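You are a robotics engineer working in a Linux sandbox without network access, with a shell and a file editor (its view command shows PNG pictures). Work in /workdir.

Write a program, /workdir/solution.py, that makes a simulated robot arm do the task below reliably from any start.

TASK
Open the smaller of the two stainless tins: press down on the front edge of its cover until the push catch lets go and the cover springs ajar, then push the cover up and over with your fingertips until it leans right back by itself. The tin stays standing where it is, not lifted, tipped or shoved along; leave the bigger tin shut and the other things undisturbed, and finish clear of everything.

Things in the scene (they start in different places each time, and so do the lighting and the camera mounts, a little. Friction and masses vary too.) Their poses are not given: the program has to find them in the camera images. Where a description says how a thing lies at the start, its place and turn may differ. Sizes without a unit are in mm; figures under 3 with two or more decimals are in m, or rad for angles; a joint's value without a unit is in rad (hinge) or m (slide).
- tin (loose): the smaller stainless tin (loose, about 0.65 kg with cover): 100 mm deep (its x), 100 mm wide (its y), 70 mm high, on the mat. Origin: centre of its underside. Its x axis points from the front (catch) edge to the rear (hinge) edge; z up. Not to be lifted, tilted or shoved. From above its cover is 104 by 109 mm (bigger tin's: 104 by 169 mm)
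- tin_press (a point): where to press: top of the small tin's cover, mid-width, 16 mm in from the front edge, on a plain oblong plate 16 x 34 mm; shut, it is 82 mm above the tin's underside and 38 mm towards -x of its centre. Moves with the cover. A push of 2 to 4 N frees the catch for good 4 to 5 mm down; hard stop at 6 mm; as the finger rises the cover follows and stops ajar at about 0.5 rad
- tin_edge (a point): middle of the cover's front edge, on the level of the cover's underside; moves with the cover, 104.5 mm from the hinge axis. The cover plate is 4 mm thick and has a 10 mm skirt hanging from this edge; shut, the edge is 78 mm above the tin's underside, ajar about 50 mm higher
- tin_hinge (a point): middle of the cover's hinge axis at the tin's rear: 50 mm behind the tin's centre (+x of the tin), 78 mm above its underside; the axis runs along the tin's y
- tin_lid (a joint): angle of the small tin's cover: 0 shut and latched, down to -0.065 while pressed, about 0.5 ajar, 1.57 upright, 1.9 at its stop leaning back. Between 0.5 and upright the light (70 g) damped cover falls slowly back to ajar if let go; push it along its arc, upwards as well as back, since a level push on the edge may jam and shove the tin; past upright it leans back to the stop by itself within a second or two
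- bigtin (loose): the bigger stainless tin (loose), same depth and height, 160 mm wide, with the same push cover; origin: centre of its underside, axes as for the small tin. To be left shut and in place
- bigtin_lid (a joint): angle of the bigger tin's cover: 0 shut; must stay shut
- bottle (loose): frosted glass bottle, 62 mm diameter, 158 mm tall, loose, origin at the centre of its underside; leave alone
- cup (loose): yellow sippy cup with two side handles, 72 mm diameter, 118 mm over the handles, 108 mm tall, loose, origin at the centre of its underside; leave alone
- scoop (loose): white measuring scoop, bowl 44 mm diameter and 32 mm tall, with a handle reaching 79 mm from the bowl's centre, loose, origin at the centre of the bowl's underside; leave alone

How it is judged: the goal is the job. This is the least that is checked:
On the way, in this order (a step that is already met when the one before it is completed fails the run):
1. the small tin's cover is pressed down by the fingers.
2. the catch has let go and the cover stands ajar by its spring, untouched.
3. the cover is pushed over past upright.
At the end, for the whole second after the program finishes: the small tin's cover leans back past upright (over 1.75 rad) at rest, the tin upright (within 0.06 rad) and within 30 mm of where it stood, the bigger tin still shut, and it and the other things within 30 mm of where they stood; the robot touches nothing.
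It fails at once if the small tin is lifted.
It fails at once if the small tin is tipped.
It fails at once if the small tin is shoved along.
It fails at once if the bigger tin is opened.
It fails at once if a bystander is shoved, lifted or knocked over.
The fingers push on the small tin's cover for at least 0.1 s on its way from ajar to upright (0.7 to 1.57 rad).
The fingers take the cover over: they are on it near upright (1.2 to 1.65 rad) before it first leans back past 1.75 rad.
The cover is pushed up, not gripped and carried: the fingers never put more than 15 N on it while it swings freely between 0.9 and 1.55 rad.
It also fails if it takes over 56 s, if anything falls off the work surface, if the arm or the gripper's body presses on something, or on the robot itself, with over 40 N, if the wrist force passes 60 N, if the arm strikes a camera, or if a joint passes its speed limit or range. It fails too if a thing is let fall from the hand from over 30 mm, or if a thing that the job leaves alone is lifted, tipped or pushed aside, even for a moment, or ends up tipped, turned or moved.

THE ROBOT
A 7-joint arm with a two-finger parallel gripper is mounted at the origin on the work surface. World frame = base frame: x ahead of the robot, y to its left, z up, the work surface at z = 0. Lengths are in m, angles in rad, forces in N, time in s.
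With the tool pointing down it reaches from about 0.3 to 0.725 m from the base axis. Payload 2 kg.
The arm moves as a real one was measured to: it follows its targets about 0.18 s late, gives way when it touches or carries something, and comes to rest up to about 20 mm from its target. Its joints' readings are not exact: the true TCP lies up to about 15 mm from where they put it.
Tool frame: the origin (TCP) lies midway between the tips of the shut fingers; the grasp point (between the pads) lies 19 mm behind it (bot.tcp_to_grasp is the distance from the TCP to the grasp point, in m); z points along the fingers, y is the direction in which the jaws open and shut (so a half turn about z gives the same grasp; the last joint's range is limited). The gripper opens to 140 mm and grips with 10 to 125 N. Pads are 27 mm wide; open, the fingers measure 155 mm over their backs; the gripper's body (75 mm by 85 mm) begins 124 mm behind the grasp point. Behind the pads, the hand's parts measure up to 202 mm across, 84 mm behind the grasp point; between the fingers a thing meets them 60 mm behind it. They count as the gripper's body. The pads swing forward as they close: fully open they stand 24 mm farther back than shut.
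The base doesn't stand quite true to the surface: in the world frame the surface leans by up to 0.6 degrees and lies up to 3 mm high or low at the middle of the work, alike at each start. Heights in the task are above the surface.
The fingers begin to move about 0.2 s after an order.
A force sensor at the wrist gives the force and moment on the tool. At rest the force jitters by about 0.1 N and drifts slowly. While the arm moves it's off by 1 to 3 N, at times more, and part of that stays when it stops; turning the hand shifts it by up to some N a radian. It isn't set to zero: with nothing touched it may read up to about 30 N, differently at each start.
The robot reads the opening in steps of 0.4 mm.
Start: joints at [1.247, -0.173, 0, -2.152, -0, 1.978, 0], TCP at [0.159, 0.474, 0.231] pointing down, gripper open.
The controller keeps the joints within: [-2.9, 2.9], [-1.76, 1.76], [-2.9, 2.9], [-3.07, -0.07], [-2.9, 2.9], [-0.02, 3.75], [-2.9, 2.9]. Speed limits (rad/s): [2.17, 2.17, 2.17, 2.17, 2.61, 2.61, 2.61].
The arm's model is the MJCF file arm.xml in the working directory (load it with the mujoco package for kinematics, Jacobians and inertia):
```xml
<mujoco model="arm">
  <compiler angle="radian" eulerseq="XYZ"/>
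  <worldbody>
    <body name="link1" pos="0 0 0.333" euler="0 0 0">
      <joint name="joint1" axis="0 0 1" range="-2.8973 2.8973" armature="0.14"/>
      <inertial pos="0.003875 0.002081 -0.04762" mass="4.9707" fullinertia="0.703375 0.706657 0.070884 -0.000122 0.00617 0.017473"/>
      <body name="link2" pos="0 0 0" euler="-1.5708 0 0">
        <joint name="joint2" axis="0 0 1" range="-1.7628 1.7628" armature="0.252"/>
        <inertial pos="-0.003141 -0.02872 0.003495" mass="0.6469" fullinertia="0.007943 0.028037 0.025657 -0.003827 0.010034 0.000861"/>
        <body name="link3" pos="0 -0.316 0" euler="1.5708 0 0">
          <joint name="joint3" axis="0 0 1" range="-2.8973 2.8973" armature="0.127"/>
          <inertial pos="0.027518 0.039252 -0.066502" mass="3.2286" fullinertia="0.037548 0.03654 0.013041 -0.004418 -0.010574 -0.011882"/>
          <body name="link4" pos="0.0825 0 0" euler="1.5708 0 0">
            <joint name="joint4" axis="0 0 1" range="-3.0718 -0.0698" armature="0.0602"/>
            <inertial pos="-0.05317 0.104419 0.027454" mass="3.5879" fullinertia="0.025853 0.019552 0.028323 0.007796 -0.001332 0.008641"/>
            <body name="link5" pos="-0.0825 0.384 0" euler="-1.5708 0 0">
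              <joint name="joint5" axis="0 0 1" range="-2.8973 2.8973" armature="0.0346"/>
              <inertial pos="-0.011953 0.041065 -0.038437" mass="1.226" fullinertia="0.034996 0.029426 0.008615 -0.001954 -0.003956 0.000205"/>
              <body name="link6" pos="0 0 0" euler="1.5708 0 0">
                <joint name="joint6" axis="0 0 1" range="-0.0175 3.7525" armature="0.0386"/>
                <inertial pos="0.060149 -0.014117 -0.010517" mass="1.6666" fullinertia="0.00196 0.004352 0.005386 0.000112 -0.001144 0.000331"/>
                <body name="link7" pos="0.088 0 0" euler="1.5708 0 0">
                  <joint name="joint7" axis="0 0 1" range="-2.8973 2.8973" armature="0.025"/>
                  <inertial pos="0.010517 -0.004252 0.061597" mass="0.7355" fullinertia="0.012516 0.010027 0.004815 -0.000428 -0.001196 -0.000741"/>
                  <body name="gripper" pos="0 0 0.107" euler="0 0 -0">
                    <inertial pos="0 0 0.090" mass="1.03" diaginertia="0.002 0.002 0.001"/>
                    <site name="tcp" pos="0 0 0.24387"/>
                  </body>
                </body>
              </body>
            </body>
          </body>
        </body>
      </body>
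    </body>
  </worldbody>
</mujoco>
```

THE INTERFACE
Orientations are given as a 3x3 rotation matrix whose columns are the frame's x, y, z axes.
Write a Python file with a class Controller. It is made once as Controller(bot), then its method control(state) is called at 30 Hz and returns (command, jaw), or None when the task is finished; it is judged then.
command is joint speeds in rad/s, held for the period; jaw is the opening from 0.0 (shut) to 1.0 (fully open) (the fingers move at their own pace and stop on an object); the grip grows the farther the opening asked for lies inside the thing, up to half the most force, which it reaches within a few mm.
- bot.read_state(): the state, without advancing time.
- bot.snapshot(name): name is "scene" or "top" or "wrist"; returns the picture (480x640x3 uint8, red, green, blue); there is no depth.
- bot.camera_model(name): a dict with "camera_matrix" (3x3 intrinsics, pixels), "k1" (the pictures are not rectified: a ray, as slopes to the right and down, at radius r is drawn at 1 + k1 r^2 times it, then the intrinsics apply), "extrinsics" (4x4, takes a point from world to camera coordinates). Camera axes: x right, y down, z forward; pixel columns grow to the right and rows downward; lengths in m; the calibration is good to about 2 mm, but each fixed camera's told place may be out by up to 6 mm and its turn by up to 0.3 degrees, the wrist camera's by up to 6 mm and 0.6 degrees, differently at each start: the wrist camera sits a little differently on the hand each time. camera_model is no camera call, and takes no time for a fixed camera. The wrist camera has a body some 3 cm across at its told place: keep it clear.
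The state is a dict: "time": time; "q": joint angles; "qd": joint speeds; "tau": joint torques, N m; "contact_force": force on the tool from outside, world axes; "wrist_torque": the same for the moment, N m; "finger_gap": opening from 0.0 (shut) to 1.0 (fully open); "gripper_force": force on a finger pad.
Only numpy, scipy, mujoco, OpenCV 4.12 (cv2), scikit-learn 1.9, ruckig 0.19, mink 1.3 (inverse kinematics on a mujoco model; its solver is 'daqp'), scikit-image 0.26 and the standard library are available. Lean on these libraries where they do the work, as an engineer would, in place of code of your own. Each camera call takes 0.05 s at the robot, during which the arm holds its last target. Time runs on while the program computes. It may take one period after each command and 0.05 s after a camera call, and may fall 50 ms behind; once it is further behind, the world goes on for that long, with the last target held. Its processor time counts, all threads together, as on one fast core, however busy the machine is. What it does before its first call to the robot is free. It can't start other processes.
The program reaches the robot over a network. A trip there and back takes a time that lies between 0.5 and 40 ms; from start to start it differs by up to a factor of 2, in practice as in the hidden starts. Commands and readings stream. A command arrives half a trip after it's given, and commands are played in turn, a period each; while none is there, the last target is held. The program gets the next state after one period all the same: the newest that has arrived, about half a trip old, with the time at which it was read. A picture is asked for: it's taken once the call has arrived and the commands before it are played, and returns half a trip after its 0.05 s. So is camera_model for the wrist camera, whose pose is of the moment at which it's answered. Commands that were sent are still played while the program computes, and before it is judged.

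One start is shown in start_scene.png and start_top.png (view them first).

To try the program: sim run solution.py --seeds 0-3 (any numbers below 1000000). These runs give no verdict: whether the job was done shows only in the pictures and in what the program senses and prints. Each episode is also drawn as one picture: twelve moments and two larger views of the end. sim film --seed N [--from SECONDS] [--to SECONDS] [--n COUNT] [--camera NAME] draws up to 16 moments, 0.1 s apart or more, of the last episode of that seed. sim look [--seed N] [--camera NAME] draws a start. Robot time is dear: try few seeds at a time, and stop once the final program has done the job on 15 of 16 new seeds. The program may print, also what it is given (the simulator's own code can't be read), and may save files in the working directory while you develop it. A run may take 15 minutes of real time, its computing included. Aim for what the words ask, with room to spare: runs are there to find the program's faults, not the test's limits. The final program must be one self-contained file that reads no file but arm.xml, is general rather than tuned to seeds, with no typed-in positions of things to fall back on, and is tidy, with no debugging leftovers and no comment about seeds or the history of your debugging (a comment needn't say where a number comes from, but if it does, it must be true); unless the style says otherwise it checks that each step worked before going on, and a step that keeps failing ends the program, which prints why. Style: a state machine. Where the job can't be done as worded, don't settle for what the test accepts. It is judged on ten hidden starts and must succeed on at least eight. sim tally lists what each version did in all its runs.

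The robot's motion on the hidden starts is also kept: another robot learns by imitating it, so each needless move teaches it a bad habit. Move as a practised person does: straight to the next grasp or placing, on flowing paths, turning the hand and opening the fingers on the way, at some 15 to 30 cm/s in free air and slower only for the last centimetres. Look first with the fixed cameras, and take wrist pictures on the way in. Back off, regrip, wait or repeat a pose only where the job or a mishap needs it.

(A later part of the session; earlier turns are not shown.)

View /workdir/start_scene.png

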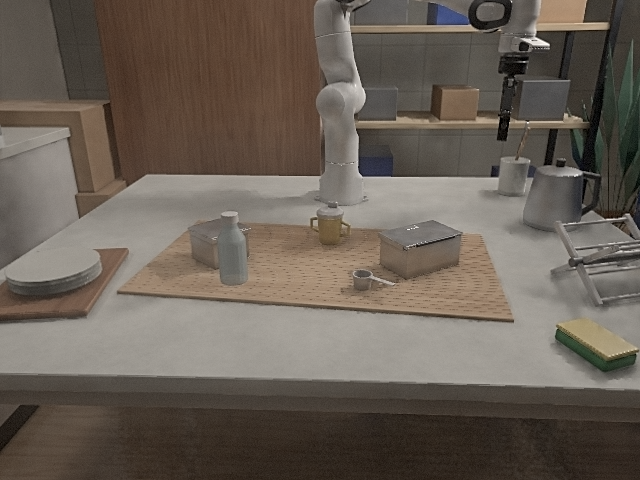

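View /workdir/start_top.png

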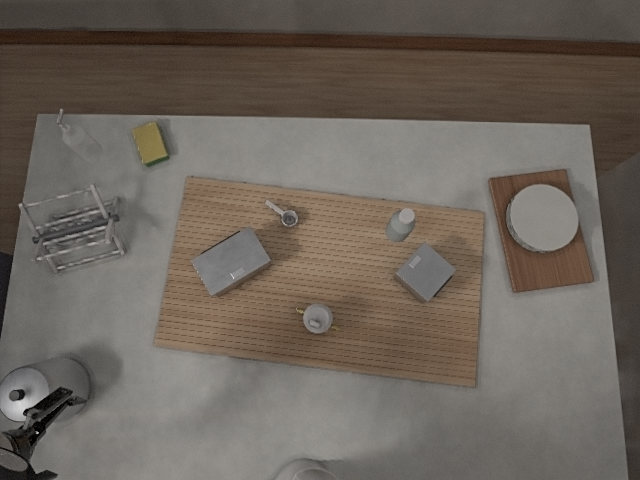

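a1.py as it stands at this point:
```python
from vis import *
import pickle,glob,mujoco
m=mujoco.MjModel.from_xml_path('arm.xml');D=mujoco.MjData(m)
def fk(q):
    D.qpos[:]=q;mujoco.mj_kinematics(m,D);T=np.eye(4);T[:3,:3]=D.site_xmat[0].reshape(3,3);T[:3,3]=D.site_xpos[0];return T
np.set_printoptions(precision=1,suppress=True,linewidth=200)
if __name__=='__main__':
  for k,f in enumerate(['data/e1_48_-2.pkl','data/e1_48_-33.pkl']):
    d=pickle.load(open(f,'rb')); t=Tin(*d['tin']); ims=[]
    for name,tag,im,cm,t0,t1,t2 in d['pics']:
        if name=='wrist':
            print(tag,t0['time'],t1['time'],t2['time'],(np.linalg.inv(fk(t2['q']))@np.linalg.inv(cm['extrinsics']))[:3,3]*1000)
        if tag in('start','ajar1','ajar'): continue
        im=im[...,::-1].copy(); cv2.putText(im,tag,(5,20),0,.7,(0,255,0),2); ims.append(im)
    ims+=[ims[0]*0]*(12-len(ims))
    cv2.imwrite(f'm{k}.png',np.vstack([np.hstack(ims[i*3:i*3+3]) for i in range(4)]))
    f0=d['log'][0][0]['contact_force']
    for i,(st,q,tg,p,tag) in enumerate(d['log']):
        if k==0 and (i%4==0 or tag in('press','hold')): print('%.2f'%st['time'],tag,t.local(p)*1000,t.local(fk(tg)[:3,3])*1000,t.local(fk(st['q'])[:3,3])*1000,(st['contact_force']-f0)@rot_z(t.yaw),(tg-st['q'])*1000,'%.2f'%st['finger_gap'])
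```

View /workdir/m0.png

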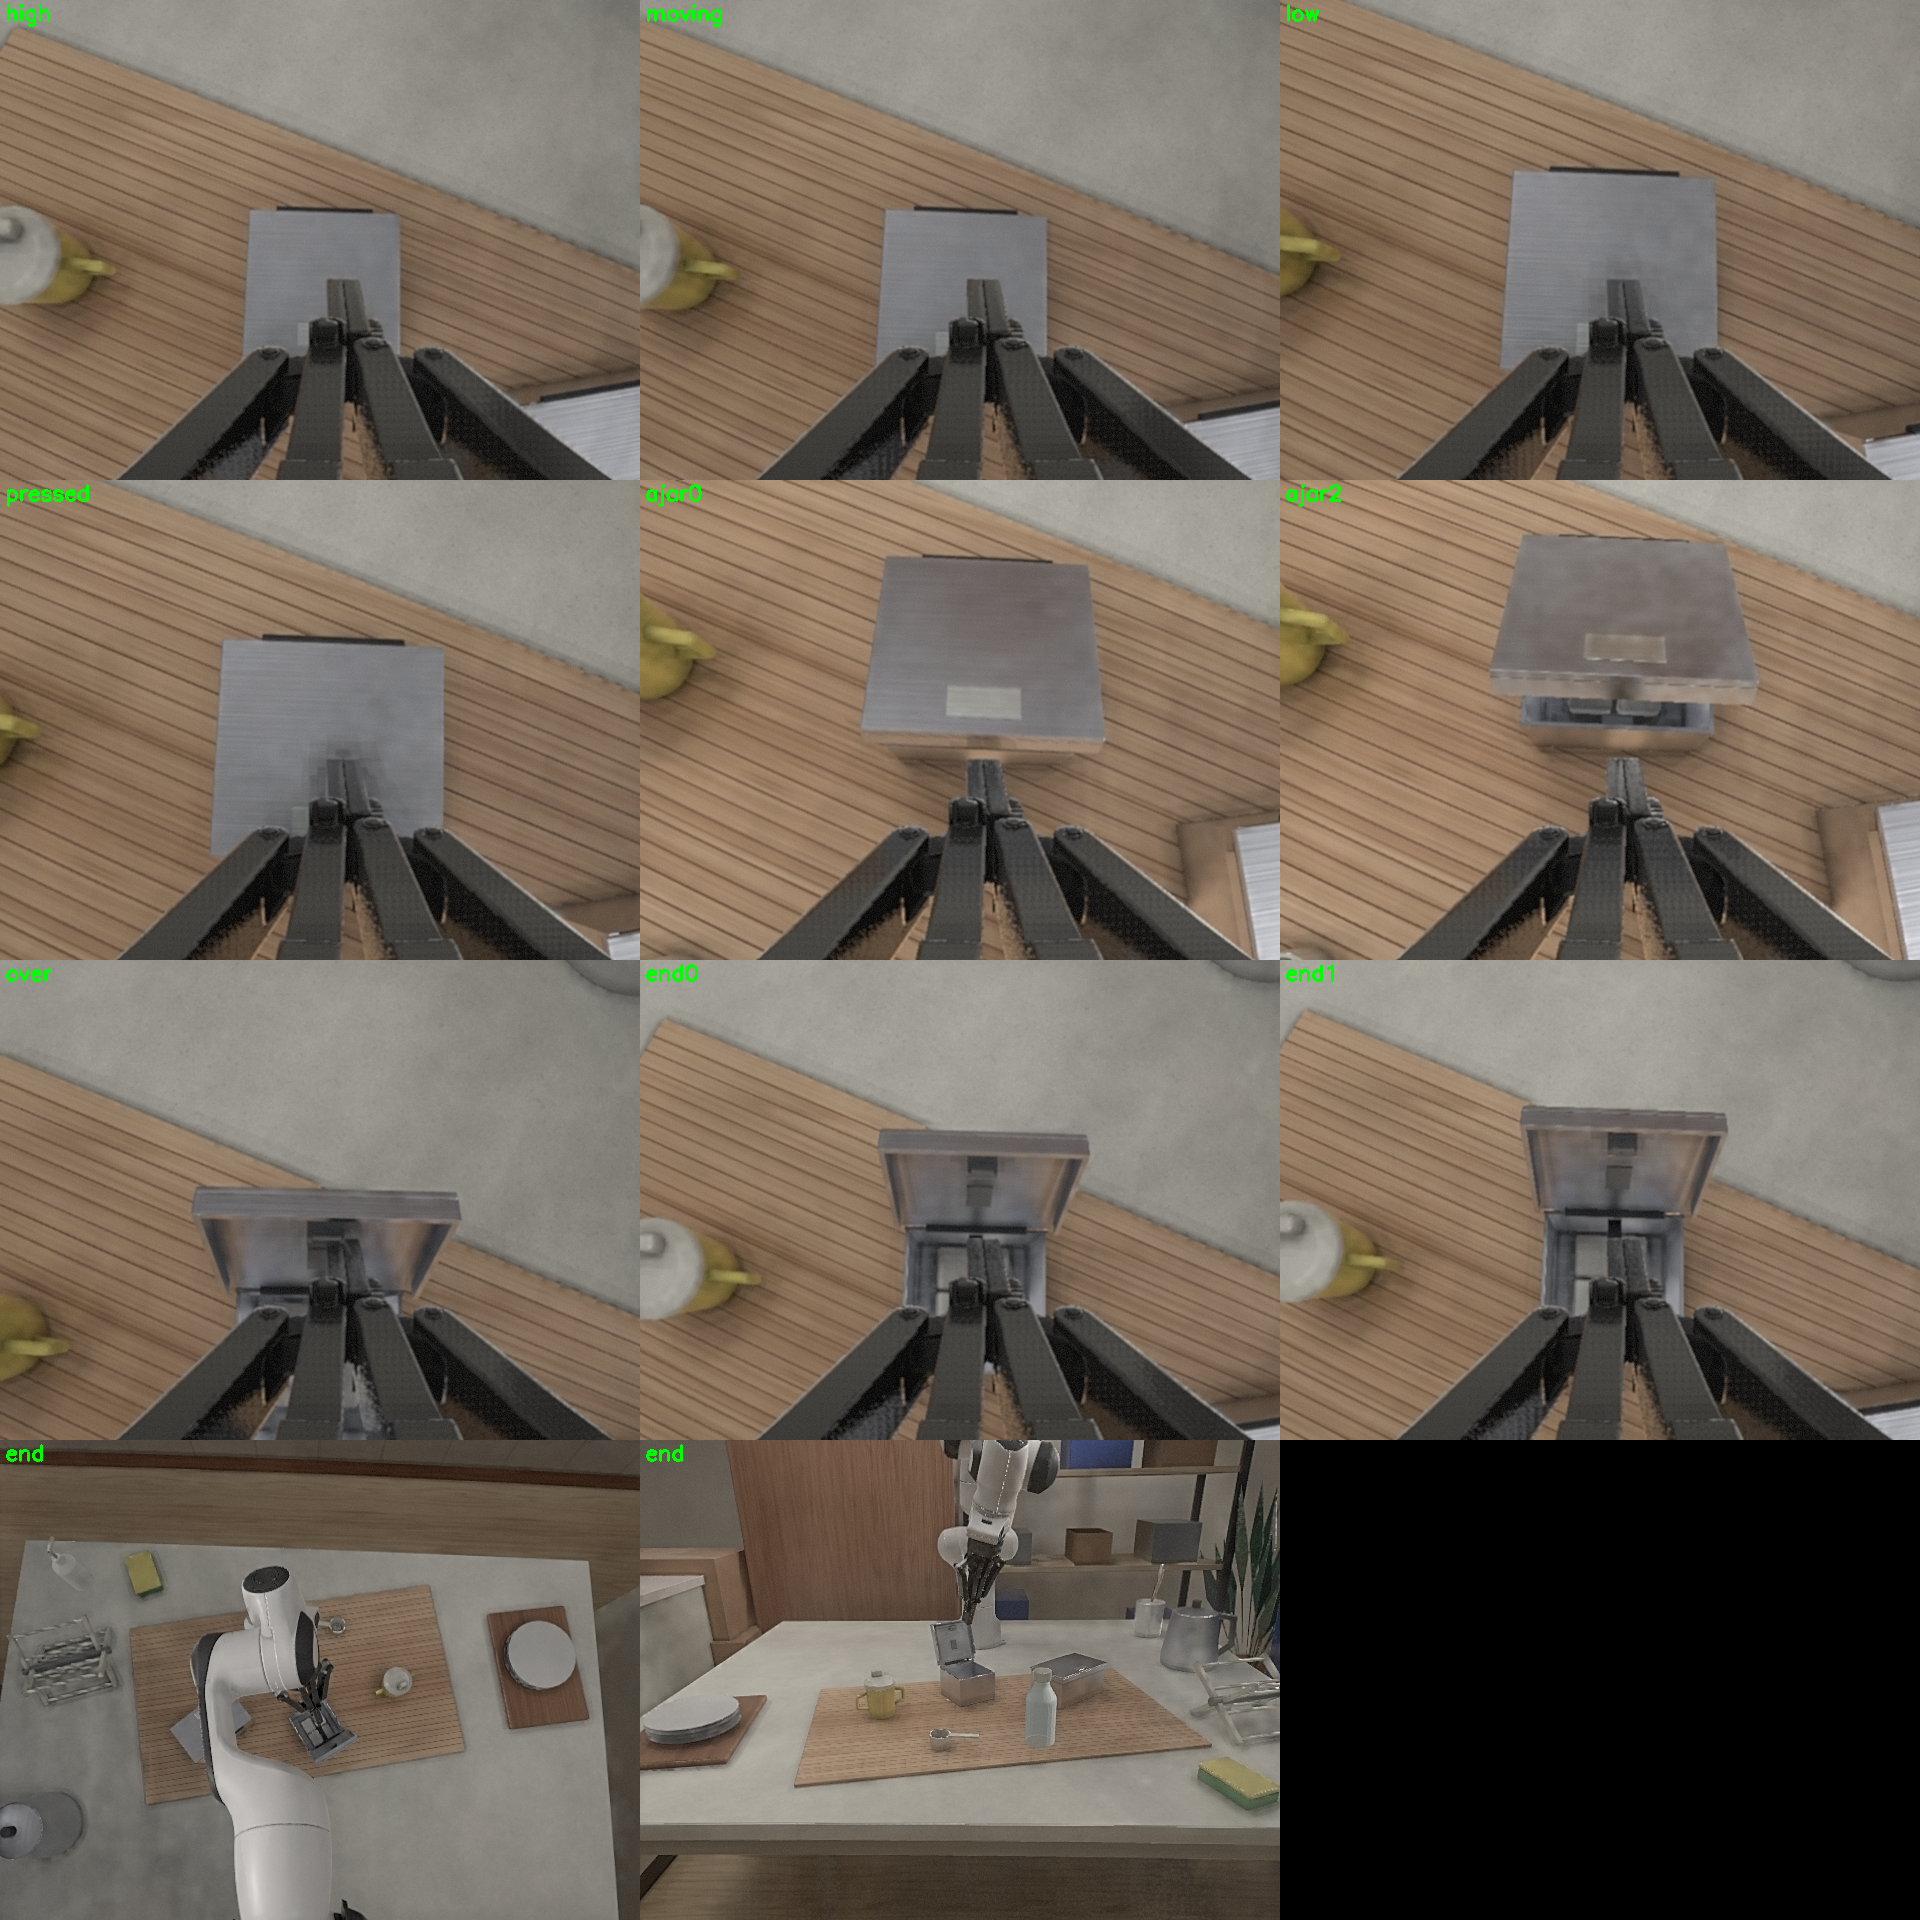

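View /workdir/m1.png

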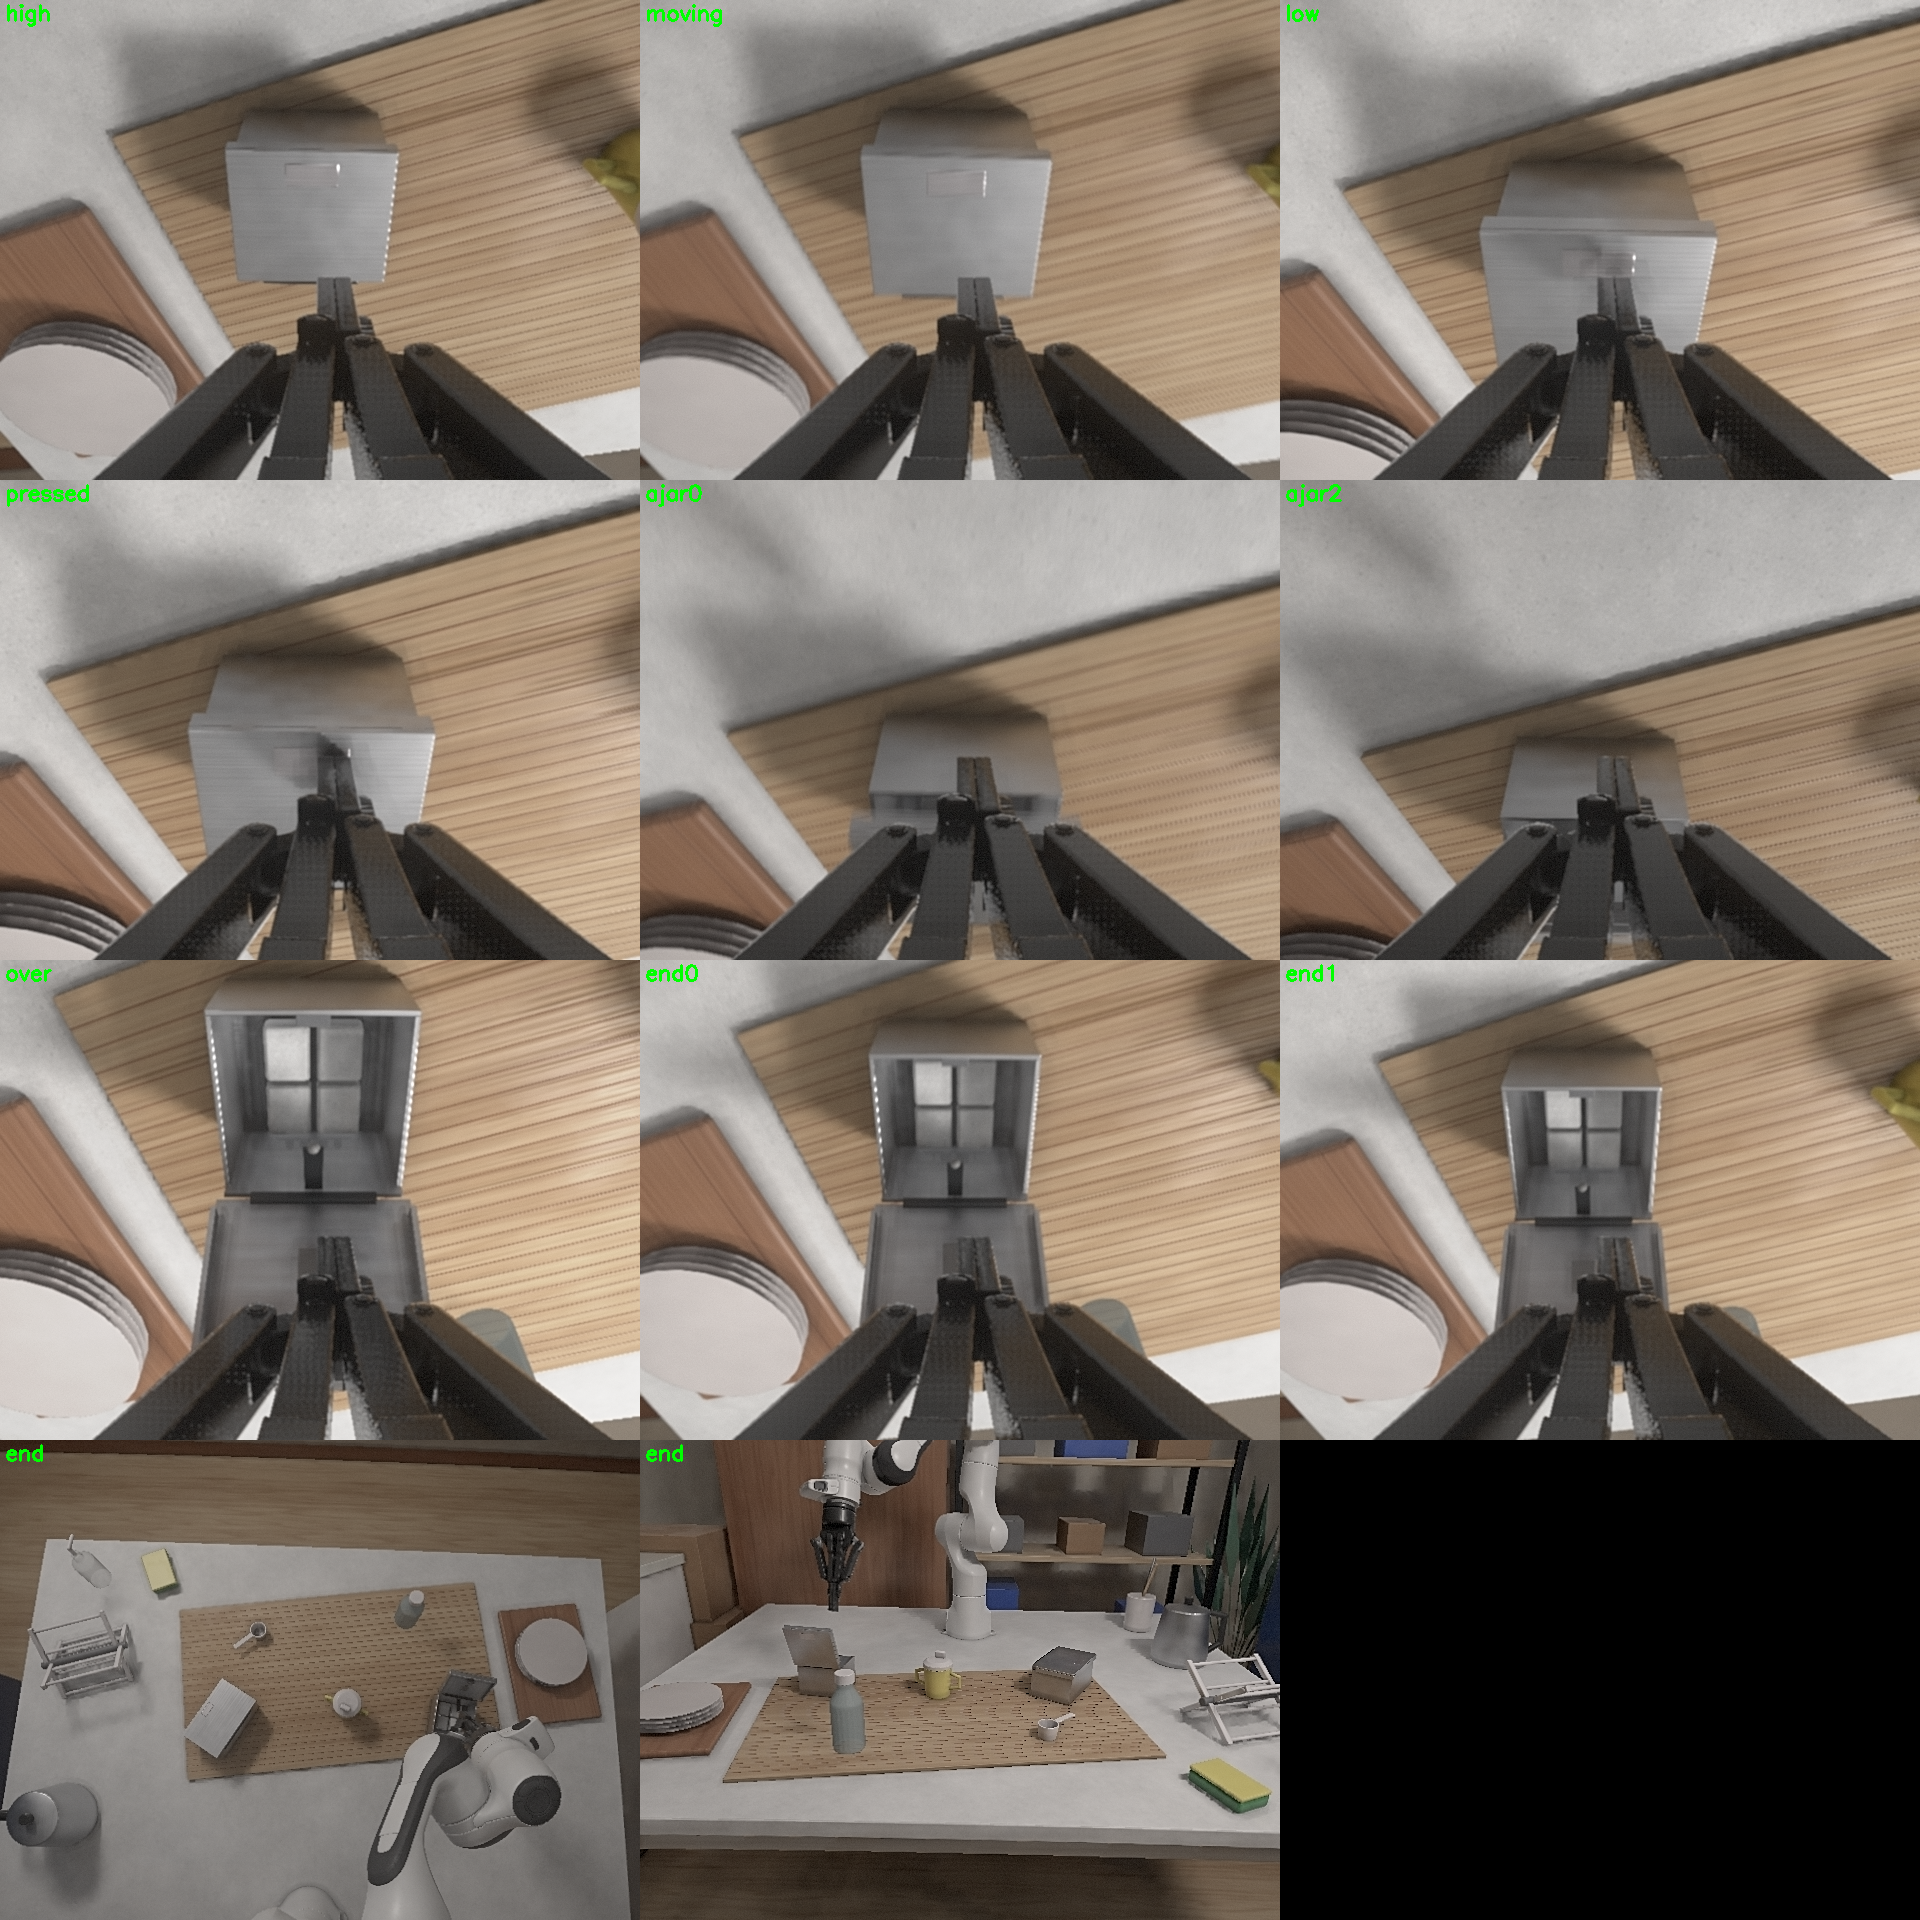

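```bash
cd /workdir; cat > id.py <<'E'
from a1 import *
from scipy.signal import savgol_filter as sg
np.set_printoptions(precision=3)
def jac(q):
    D.qpos[:]=q;mujoco.mj_forward(m,D);J=np.zeros((6,7));mujoco.mj_jac(m,D,J[:3],J[3:],D.xpos[m.body('gripper').id],m.body('gripper').id);M=np.zeros((7,7));mujoco.mj_fullM(m,M,D.qM) if hasattr(D,'qM') else mujoco.mj_fullM(m,D,M);return J,M,D.qfrc_bias.copy()
for dl in (0.033,0.05,0.066):
  A=[];B=[]
  for f in ['data/e1_48_-2.pkl','data/e1_48_-33.pkl']:
    L=pickle.load(open(f,'rb'))['log']
    T=np.array([l[0]['time'] for l in L]);Q=np.array([l[0]['q'] for l in L]);V=np.array([l[0]['qd'] for l in L]);G=np.array([l[2] for l in L]);tau=np.array([l[0]['tau'] for l in L])
    for i in range(15,len(L)):
        if L[i][4] in('hold','press'):continue
        g=np.array([np.interp(T[i]-dl,T,G[:,j]) for j in range(7)]);J,M,gr=jac(Q[i]);e=g-Q[i];v=V[i]
        acc=(V[min(i+1,len(L)-1)]-V[i-1])/(T[min(i+1,len(L)-1)]-T[i-1])
        A.append((e,v,acc,(np.diag([40,30,50,25,35,25,10])+J.T@np.diag([400]*3+[15]*3)@J)@e-(np.diag([4,6,5,5,3,2,1])+J.T@np.diag([37]*3+[2]*3)@J)@v-M@acc))
  A=np.array(A)
  print(dl)
  for j in range(7):
    X=np.c_[A[:,1,j],A[:,2,j],np.tanh(A[:,1,j]/0.02),np.ones(len(A))]
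    c=np.linalg.lstsq(X,A[:,0,j],rcond=None)[0]; c2=np.linalg.lstsq(X,A[:,3,j],rcond=None)[0]
    print(j,c,'rms %.4f'%np.std(X@c-A[:,0,j]),'| torque',c2,'%.3f'%np.std(X@c2-A[:,3,j]))
E
python id.py
```

```text
Traceback (most recent call last):
  File "/workdir/id.py", line 13, in <module>
    g=np.array([np.interp(T[i]-dl,T,G[:,j]) for j in range(7)]);J,M,gr=jac(Q[i]);e=g-Q[i];v=V[i]
                                                                       ~~~^^^^^^
  File "/workdir/id.py", line 5, in jac
    D.qpos[:]=q;mujoco.mj_forward(m,D);J=np.zeros((6,7));mujoco.mj_jac(m,D,J[:3],J[3:],D.xpos[m.body('gripper').id],m.body('gripper').id);M=np.zeros((7,7));mujoco.mj_fullM(m,M,D.qM) if hasattr(D,'qM') else mujoco.mj_fullM(m,D,M);return J,M,D.qfrc_bias.copy()
                                                                                                                                                            ~~~~~~~~~~~~~~~^^^^^^^^^^
TypeError: mj_fullM(): incompatible function arguments. The following argument types are supported:
    1. (m: mujoco._structs.MjModel, d: mujoco._structs.MjData, dst: typing.Annotated[numpy.typing.NDArray[numpy.float64], "[m, n]", "flags.writeable", "flags.c_contiguous"]) -> None

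Invoked with: <mujoco._structs.MjModel object at 0x7f86b9e0e0b0>, array([[0., 0., 0., 0., 0., 0., 0.],
       [0., 0., 0., 0., 0., 0., 0.],
       [0., 0., 0., 0., 0., 0., 0.],
       [0., 0., 0., 0., 0., 0., 0.],
       [0., 0., 0., 0., 0., 0., 0.],
       [0., 0., 0., 0., 0., 0., 0.],
       [0., 0., 0., 0., 0., 0., 0.]]), array([ 1.411,  2.278, -0.022,  1.474, -0.02 ,  1.248,  1.18 , -0.012, -1.   , -0.009,  0.083,  0.025,  0.059, -0.017,  0.064,  0.12 , -0.   ,  0.204,  0.001, -0.122,  0.001,  0.031, -0.001,  0.001,
       -0.   , -0.01 ,  0.001, -0.01 ])
```

```bash
cd /workdir; sed -i "s/mujoco.mj_fullM(m,M,D.qM) if hasattr(D,'qM') else //" id.py; python id.py
```

```text
0.033
0 [ 0.161  0.012  0.013 -0.002] rms 0.0076 | torque [6.755 1.446 1.087 0.037] 0.706
1 [ 0.223  0.03   0.021 -0.009] rms 0.0133 | torque [ 2.58   0.615  1.476 -0.875] 1.028
2 [0.132 0.015 0.012 0.006] rms 0.0090 | torque [ 5.364 -0.174  1.355 -0.441] 1.231
3 [ 0.227  0.023  0.024 -0.003] rms 0.0152 | torque [1.669 0.902 1.502 0.139] 0.876
4 [0.15  0.011 0.02  0.003] rms 0.0107 | torque [ 2.024  0.299  0.957 -0.007] 0.410
5 [ 0.131  0.013  0.034 -0.003] rms 0.0161 | torque [ 1.894  0.117  0.729 -0.152] 0.448
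6 [0.133 0.009 0.028 0.004] rms 0.0139 | torque [-0.734 -0.007  0.612  0.106] 0.276
0.05
0 [ 0.145  0.01   0.013 -0.002] rms 0.0075 | torque [5.032 0.958 1.032 0.055] 0.565
1 [ 0.211  0.027  0.02  -0.009] rms 0.0126 | torque [ 2.025  0.432  1.381 -0.833] 0.925
2 [0.116 0.013 0.012 0.006] rms 0.0088 | torque [ 3.4   -0.278  1.197 -0.246] 0.920
3 [ 0.214  0.02   0.023 -0.003] rms 0.0146 | torque [1.365 0.668 1.367 0.096] 0.759
4 [0.135 0.009 0.02  0.003] rms 0.0105 | torque [1.401 0.214 0.932 0.008] 0.389
5 [ 0.117  0.011  0.034 -0.003] rms 0.0157 | torque [ 1.347  0.083  0.763 -0.149] 0.416
6 [0.116 0.007 0.028 0.004] rms 0.0137 | torque [-0.611  0.001  0.583  0.089] 0.257
0.066
0 [ 0.129  0.008  0.013 -0.002] rms 0.0075 | torque [3.41  0.499 0.981 0.072] 0.456
1 [ 0.199  0.023  0.019 -0.009] rms 0.0121 | torque [ 1.502  0.261  1.292 -0.794] 0.854
2 [0.101 0.011 0.013 0.006] rms 0.0086 | torque [ 1.55  -0.376  1.048 -0.062] 0.645
3 [ 0.203  0.017  0.022 -0.003] rms 0.0142 | torque [1.078 0.448 1.241 0.055] 0.672
4 [0.121 0.007 0.02  0.003] rms 0.0103 | torque [0.814 0.134 0.909 0.023] 0.375
5 [ 0.104  0.009  0.034 -0.003] rms 0.0155 | torque [ 0.832  0.05   0.795 -0.147] 0.392
6 [0.101 0.005 0.028 0.004] rms 0.0136 | torque [-0.495  0.009  0.556  0.074] 0.243
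```

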